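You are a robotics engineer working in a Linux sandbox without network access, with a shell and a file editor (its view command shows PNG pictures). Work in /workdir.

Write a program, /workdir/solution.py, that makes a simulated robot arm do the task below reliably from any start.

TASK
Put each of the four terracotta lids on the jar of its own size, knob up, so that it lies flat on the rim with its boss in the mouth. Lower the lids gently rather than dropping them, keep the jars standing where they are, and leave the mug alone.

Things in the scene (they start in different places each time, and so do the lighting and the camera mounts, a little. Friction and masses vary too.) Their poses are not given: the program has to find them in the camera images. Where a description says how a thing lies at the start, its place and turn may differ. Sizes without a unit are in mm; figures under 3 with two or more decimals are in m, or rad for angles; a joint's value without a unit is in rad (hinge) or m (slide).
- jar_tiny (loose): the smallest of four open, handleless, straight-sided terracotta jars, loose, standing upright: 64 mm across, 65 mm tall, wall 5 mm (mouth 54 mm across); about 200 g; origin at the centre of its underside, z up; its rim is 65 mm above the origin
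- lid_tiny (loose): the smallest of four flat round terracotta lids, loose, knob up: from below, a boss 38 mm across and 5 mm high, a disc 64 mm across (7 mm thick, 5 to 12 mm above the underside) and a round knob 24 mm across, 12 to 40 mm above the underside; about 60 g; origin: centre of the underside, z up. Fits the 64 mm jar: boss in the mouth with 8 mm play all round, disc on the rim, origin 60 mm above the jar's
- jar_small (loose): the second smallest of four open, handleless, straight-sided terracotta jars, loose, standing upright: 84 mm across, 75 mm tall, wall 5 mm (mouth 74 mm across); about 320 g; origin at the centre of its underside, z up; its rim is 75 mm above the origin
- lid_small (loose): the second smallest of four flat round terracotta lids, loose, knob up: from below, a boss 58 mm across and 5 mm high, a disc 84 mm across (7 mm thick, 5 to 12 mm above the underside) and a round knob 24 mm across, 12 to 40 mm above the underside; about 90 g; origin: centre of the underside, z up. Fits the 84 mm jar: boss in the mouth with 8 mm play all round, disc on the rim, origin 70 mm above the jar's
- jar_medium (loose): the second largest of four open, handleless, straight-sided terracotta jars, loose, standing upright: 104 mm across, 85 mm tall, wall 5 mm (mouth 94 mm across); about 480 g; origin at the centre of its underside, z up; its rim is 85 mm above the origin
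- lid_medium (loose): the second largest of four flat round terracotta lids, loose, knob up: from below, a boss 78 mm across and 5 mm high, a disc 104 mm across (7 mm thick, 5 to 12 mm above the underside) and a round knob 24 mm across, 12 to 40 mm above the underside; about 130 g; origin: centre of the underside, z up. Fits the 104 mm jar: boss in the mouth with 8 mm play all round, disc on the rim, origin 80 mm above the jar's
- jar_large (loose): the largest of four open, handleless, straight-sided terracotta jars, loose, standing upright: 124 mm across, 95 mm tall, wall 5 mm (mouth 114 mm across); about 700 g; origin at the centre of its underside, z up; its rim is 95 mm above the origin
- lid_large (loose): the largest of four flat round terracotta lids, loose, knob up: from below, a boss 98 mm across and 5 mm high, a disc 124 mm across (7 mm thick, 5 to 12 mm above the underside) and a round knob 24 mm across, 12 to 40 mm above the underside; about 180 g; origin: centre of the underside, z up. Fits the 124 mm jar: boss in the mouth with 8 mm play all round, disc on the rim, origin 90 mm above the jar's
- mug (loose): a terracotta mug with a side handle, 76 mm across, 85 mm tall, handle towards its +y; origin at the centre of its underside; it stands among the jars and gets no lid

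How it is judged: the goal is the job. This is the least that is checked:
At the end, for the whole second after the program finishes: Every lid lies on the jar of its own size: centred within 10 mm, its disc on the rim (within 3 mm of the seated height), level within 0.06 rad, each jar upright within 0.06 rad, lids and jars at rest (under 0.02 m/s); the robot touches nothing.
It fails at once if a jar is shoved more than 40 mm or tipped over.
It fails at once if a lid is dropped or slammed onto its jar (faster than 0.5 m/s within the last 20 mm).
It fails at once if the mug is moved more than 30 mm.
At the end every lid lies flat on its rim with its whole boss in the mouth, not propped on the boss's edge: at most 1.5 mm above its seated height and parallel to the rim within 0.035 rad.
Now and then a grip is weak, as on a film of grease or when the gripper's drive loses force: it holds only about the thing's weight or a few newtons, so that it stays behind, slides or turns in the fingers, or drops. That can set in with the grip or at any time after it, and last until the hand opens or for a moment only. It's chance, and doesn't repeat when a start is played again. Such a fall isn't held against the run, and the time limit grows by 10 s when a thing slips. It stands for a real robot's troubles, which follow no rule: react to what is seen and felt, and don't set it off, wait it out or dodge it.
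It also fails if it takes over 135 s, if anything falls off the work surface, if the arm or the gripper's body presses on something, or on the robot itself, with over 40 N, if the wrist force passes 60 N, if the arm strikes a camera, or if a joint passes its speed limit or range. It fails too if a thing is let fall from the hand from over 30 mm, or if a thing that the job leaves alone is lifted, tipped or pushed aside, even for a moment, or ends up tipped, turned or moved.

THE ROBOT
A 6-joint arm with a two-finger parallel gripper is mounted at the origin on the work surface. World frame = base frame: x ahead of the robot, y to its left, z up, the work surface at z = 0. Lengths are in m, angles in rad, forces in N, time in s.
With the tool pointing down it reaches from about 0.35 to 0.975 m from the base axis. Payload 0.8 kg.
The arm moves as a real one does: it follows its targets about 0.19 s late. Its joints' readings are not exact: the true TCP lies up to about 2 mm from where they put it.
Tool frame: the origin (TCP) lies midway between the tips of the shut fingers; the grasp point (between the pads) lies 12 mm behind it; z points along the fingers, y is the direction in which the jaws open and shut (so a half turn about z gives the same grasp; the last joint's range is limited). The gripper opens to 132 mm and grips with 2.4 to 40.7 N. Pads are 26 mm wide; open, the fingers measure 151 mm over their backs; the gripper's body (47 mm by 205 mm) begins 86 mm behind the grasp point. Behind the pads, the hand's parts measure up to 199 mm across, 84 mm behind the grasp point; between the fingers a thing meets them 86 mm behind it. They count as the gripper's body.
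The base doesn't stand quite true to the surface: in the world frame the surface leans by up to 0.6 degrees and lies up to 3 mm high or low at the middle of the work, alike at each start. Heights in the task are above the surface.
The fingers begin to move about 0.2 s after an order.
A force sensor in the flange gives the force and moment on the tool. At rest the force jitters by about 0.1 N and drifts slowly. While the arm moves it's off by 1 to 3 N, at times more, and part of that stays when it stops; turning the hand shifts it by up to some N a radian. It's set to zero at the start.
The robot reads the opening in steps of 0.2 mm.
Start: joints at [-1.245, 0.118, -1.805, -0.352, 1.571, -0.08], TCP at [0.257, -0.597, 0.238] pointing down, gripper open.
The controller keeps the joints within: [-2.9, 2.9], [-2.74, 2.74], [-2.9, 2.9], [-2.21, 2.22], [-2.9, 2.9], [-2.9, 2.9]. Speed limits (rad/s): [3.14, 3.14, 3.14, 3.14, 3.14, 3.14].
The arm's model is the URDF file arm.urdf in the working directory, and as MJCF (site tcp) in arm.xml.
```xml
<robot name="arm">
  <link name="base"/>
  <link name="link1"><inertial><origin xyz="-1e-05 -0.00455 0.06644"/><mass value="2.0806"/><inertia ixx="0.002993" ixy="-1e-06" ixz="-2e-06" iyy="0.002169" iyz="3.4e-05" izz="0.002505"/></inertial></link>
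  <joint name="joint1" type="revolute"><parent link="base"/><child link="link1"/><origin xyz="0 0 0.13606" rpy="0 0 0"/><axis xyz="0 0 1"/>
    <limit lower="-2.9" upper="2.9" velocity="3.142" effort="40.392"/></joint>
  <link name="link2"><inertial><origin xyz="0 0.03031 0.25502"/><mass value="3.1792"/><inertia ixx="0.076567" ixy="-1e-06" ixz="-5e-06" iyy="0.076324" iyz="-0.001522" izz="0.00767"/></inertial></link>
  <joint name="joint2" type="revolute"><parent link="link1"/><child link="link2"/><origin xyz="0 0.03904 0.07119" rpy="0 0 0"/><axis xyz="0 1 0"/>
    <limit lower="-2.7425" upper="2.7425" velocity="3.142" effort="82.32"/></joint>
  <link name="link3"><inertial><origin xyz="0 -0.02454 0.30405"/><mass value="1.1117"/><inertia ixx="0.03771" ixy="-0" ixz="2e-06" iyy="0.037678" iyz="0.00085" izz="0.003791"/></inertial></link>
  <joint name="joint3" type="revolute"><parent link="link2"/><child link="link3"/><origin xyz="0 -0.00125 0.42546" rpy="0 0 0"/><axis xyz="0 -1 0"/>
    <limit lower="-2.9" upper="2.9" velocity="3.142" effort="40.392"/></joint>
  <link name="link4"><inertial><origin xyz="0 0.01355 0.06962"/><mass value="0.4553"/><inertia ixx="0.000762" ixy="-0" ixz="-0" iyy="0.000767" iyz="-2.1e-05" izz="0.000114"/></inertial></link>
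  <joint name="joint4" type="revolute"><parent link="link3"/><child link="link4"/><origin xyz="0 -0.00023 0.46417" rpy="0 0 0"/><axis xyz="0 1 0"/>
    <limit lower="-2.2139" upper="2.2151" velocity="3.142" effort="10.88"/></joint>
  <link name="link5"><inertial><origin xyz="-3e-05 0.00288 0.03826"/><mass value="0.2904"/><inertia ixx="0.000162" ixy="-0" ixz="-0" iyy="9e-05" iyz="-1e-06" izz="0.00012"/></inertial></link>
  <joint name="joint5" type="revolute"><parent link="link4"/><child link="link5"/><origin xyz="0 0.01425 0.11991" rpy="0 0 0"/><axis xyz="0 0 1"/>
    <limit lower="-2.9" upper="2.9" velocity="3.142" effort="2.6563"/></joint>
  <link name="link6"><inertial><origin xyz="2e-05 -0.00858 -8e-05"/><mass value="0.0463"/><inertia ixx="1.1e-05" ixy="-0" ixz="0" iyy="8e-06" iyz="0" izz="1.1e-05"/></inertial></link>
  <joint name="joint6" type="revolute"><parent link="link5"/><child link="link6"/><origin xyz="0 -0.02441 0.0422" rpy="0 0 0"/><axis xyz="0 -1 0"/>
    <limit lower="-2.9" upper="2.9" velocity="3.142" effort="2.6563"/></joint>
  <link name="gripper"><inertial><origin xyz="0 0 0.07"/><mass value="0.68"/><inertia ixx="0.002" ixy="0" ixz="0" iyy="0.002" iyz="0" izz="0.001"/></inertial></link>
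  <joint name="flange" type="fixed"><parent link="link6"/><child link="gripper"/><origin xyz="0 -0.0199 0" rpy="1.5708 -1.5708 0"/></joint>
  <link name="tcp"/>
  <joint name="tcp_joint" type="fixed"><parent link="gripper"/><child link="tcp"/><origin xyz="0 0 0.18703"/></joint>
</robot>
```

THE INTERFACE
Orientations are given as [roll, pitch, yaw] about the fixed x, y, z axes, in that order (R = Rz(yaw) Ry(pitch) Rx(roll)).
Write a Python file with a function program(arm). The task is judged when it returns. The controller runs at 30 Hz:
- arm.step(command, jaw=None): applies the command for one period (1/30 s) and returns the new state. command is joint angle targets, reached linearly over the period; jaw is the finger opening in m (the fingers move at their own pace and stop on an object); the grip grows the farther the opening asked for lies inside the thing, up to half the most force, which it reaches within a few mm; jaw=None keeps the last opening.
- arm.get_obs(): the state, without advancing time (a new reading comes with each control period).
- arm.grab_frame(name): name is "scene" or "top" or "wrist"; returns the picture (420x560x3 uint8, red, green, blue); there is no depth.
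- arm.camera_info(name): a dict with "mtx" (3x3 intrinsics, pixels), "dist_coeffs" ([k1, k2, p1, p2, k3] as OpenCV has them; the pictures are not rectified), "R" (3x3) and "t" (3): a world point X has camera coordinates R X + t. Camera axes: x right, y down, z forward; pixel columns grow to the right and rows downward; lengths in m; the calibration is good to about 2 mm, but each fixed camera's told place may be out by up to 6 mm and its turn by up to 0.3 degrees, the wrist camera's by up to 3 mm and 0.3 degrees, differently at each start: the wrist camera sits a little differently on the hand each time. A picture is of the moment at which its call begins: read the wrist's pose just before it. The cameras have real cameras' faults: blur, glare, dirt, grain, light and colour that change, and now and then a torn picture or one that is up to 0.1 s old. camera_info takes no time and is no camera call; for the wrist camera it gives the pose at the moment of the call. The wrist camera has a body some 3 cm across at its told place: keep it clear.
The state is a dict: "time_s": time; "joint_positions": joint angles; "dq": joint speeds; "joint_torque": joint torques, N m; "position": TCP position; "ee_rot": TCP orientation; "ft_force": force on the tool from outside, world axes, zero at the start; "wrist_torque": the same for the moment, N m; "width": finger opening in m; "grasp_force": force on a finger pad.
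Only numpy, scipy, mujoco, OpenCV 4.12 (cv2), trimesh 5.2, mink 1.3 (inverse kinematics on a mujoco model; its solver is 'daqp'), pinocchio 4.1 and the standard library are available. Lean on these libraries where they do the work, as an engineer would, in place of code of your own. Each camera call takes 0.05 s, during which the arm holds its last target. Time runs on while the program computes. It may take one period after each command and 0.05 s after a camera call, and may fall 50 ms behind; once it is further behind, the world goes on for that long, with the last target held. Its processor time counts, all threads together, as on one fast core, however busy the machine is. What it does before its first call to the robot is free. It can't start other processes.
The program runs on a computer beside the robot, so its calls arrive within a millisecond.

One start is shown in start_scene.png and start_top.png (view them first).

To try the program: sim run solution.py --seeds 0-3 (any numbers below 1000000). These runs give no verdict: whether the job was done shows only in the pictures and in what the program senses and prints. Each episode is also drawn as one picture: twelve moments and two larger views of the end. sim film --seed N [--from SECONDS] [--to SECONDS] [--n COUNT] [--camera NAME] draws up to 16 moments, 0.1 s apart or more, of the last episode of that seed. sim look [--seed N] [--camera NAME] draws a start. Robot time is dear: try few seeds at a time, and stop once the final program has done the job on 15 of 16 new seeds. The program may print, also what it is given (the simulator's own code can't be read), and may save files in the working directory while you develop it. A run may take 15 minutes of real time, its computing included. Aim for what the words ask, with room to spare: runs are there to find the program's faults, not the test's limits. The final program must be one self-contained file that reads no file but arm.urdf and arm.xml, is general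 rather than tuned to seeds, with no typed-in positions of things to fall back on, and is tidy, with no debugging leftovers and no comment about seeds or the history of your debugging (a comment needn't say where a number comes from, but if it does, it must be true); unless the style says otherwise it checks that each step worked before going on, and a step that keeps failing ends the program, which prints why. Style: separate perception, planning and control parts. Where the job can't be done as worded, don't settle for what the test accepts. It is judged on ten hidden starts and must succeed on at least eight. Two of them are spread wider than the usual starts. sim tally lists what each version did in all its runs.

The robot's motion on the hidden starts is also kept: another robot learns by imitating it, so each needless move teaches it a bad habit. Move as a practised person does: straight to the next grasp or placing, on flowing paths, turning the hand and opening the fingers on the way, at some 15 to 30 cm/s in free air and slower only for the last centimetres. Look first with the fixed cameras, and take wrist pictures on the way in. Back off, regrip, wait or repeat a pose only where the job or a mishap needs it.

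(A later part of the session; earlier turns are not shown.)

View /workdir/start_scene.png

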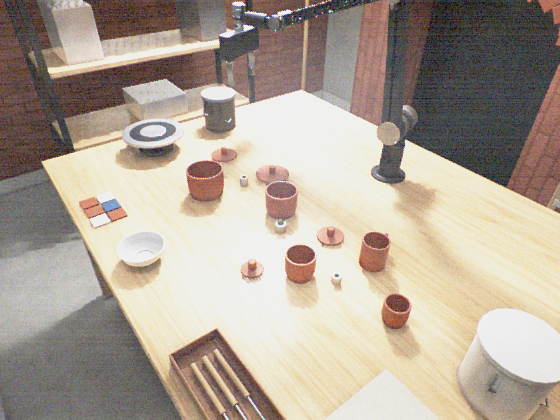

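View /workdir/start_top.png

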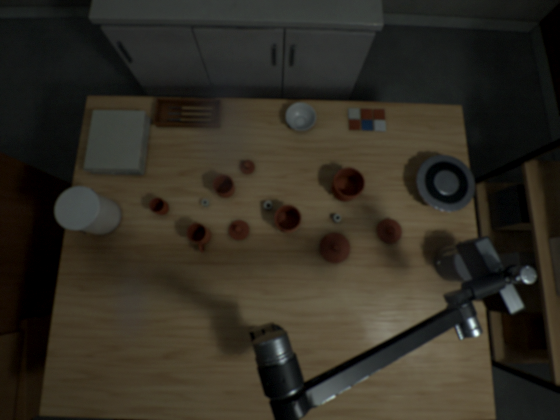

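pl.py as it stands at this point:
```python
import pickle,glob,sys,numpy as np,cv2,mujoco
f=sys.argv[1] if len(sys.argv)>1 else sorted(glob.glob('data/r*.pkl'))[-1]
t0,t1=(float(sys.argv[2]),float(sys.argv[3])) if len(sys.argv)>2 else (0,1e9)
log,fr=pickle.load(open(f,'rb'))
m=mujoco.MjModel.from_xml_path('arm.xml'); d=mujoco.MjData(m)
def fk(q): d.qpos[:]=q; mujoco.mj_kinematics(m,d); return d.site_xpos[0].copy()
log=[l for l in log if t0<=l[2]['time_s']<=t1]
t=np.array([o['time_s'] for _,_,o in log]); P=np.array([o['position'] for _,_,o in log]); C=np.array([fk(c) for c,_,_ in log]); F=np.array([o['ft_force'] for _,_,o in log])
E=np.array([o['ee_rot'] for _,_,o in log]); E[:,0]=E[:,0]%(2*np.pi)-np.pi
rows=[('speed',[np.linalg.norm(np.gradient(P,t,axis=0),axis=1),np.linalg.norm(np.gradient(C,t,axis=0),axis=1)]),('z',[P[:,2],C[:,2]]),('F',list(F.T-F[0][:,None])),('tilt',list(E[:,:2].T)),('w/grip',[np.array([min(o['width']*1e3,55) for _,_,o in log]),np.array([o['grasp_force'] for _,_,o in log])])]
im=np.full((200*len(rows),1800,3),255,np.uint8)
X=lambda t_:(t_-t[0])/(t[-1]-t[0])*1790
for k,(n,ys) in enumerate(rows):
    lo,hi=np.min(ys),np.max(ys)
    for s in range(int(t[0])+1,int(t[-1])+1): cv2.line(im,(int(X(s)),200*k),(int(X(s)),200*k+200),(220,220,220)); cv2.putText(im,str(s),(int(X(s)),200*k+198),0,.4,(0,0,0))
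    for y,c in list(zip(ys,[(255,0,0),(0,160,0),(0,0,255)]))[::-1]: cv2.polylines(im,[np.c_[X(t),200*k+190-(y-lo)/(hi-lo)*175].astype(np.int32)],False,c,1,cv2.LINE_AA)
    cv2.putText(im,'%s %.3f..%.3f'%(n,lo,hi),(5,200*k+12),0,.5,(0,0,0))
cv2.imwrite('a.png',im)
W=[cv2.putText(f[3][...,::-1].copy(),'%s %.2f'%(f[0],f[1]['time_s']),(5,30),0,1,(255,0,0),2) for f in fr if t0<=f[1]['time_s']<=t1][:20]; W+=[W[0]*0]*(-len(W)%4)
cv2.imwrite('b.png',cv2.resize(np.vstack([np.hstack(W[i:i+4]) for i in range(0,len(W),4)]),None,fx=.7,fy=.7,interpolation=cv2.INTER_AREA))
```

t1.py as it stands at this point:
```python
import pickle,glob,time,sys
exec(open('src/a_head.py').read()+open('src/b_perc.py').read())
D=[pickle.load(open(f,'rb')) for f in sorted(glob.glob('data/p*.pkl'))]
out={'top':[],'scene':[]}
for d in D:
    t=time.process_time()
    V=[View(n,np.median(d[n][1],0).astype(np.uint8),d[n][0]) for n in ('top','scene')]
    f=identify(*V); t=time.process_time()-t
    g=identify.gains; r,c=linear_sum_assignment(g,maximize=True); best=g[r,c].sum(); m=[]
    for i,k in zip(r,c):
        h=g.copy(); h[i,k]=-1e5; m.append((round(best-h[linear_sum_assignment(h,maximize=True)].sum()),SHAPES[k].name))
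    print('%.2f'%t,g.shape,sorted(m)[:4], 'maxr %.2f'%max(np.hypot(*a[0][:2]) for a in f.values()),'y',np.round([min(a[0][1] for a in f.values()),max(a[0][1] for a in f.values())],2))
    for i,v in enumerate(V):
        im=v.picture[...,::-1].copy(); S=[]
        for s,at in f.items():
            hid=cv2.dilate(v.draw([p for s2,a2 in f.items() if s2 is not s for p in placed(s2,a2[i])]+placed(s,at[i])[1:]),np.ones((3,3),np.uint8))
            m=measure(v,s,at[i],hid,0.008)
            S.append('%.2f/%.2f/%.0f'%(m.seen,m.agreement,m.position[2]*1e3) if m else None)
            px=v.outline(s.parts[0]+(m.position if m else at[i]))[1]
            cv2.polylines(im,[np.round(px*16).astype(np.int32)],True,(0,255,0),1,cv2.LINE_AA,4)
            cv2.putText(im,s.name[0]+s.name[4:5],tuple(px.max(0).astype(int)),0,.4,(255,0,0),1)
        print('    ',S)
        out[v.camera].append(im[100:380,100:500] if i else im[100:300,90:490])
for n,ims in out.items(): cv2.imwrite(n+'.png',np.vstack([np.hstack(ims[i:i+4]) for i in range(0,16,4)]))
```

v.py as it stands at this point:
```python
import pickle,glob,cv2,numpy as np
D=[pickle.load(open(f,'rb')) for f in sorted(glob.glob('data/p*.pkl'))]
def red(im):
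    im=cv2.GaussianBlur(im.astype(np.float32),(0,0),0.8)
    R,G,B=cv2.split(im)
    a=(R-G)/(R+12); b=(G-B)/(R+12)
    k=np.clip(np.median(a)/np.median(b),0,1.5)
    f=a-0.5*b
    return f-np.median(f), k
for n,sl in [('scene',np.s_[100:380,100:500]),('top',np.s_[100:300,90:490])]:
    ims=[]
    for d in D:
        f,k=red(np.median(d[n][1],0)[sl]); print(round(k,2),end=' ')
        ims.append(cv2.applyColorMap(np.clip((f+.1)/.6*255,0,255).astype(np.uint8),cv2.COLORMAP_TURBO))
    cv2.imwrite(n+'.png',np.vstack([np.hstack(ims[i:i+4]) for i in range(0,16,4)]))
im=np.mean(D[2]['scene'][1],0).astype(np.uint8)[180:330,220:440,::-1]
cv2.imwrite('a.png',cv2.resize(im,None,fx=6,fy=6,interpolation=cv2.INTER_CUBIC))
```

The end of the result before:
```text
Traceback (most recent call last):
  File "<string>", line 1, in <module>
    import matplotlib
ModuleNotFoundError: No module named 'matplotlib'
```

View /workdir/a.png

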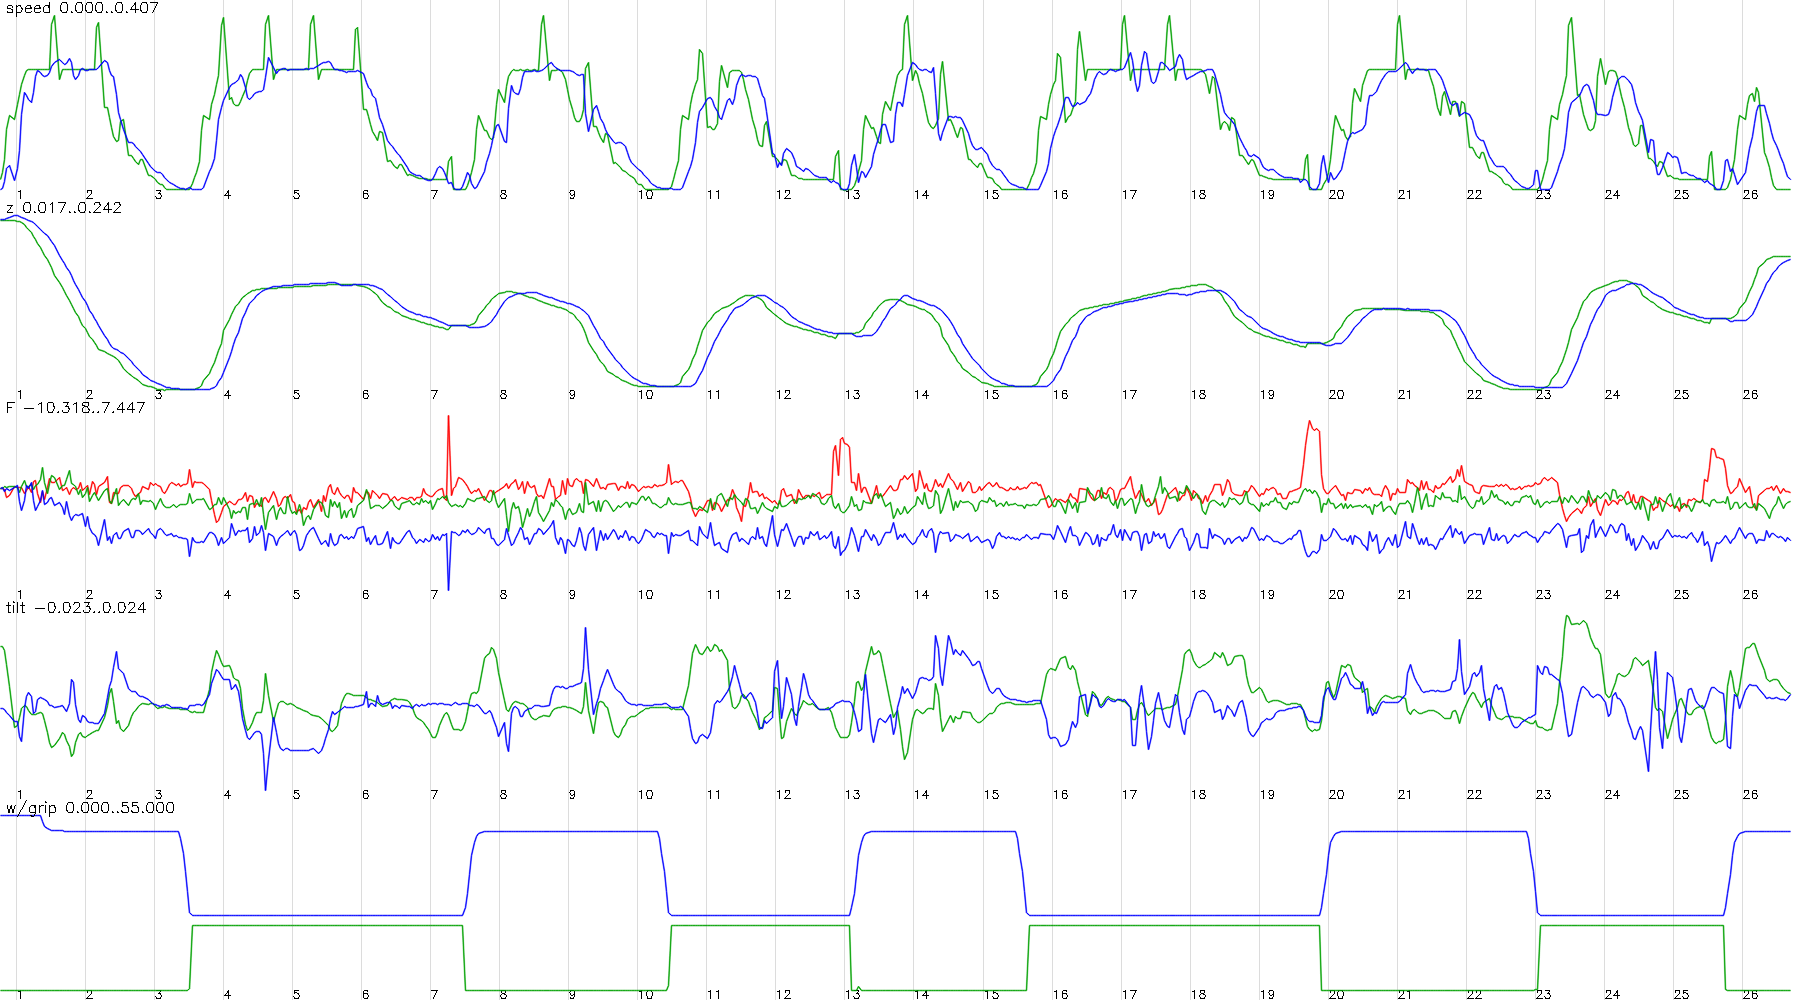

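```bash
cd /workdir; cat > t3.py <<'E'
import pickle,glob,numpy as np,cv2
log,fr=pickle.load(open(sorted(glob.glob('data/r*.pkl'))[-1],'rb'))
t=np.array([o['time_s'] for _,_,o in log]); Q=np.array([o['joint_positions'] for _,_,o in log]); C=np.array([c for c,_,_ in log])
from scipy.signal import lfilter
from scipy.optimize import least_squares
T=np.arange(t[0],t[-1],1/300); tt=np.c_[t-1/30+1e-6,t].ravel()
im=np.full((1080,1800,3),255,np.uint8)
for j in range(6):
    cc=np.c_[np.r_[C[0,j],C[:-1,j]],C[:,j]].ravel()
    def mod(p):
        c=np.interp(T-p[0],tt,cc); a=np.exp(-1/300/p[1]); return np.interp(t,T,lfilter([1-a],[1,-a],c-c[0])+c[0])
    r=least_squares(lambda p:mod(p)-Q[:,j],[.1,.08],diff_step=1e-2); print(j,r.x,r.fun.std())
    e=Q[:,j]-mod(r.x); v=np.gradient(mod(r.x),t); k=t<16
    cv2.line(im,(0,90+180*j),(1800,90+180*j),(200,200,200))
    for y,c in ((e/.02,(255,0,0)),(np.tanh(v/.2),(0,160,0))): cv2.polylines(im,[np.c_[t*112,90+180*j-80*y][k].astype(np.int32)],False,c,1,cv2.LINE_AA)
cv2.imwrite('a.png',im)
exec(open('src/a_head.py').read()+open('src/b_perc.py').read())
for f in sorted(glob.glob('data/p*.pkl')):
    d=pickle.load(open(f,'rb')); V=[View(n,d[n][1][0],d[n][0]) for n in ('top','scene')]; F={s:(a[0]+a[1])/2 for s,a in identify(*V).items()}
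    print(sorted((round(1e3*(np.linalg.norm(F[a]-F[b])-a.radius-b.radius)),a.name,b.name) for a,b in itertools.combinations(F,2))[:2], round(min(np.linalg.norm(p) for p in F.values()),2))
E
OMP_NUM_THREADS=1 python3 t3.py
```

View /workdir/a.png

```text
0 [0.13359841 0.04163023] 0.004034928671420259
1 [0.09578504 0.09293132] 0.0028294942446604318
2 [0.07639226 0.11640641] 0.004780714922715949
3 [0.06617022 0.11844844] 0.0025326186163703393
4 [0.02868195 0.00029054] 0.005043858550996919
5 [0.07057268 0.10837647] 0.0016200140784679903
[(36, 'jar_large', 'lid_large'), (73, 'jar_small', 'jar_medium')] 0.42
[(28, 'jar_small', 'lid_tiny'), (62, 'jar_large', 'jar_small')] 0.42
[(31, 'jar_medium', 'lid_small'), (37, 'lid_medium', 'jar_small')] 0.49
[(39, 'lid_medium', 'lid_small'), (53, 'jar_large', 'jar_medium')] 0.43
[(25, 'jar_large', 'lid_small'), (35, 'jar_small', 'lid_tiny')] 0.47
[(47, 'lid_small', 'mug'), (50, 'jar_small', 'lid_tiny')] 0.47
[(33, 'jar_large', 'mug'), (43, 'lid_large', 'lid_tiny')] 0.43
[(25, 'mug', 'jar_tiny'), (38, 'jar_small', 'lid_small')] 0.42
[(40, 'jar_large', 'lid_medium'), (40, 'jar_large', 'lid_tiny')] 0.42
[(63, 'lid_medium', 'mug'), (66, 'lid_large', 'lid_medium')] 0.48
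[(29, 'lid_large', 'jar_tiny'), (32, 'lid_medium', 'lid_tiny')] 0.43
[(39, 'jar_large', 'mug'), (59, 'jar_small', 'lid_small')] 0.45
[(29, 'lid_medium', 'jar_tiny'), (34, 'jar_large', 'mug')] 0.46
[(33, 'lid_medium', 'mug'), (61, 'lid_medium', 'jar_tiny')] 0.49
[(40, 'jar_large', 'lid_medium'), (55, 'lid_large', 'jar_medium')] 0.44
[(34, 'lid_large', 'jar_small'), (70, 'lid_large', 'lid_small')] 0.43
```

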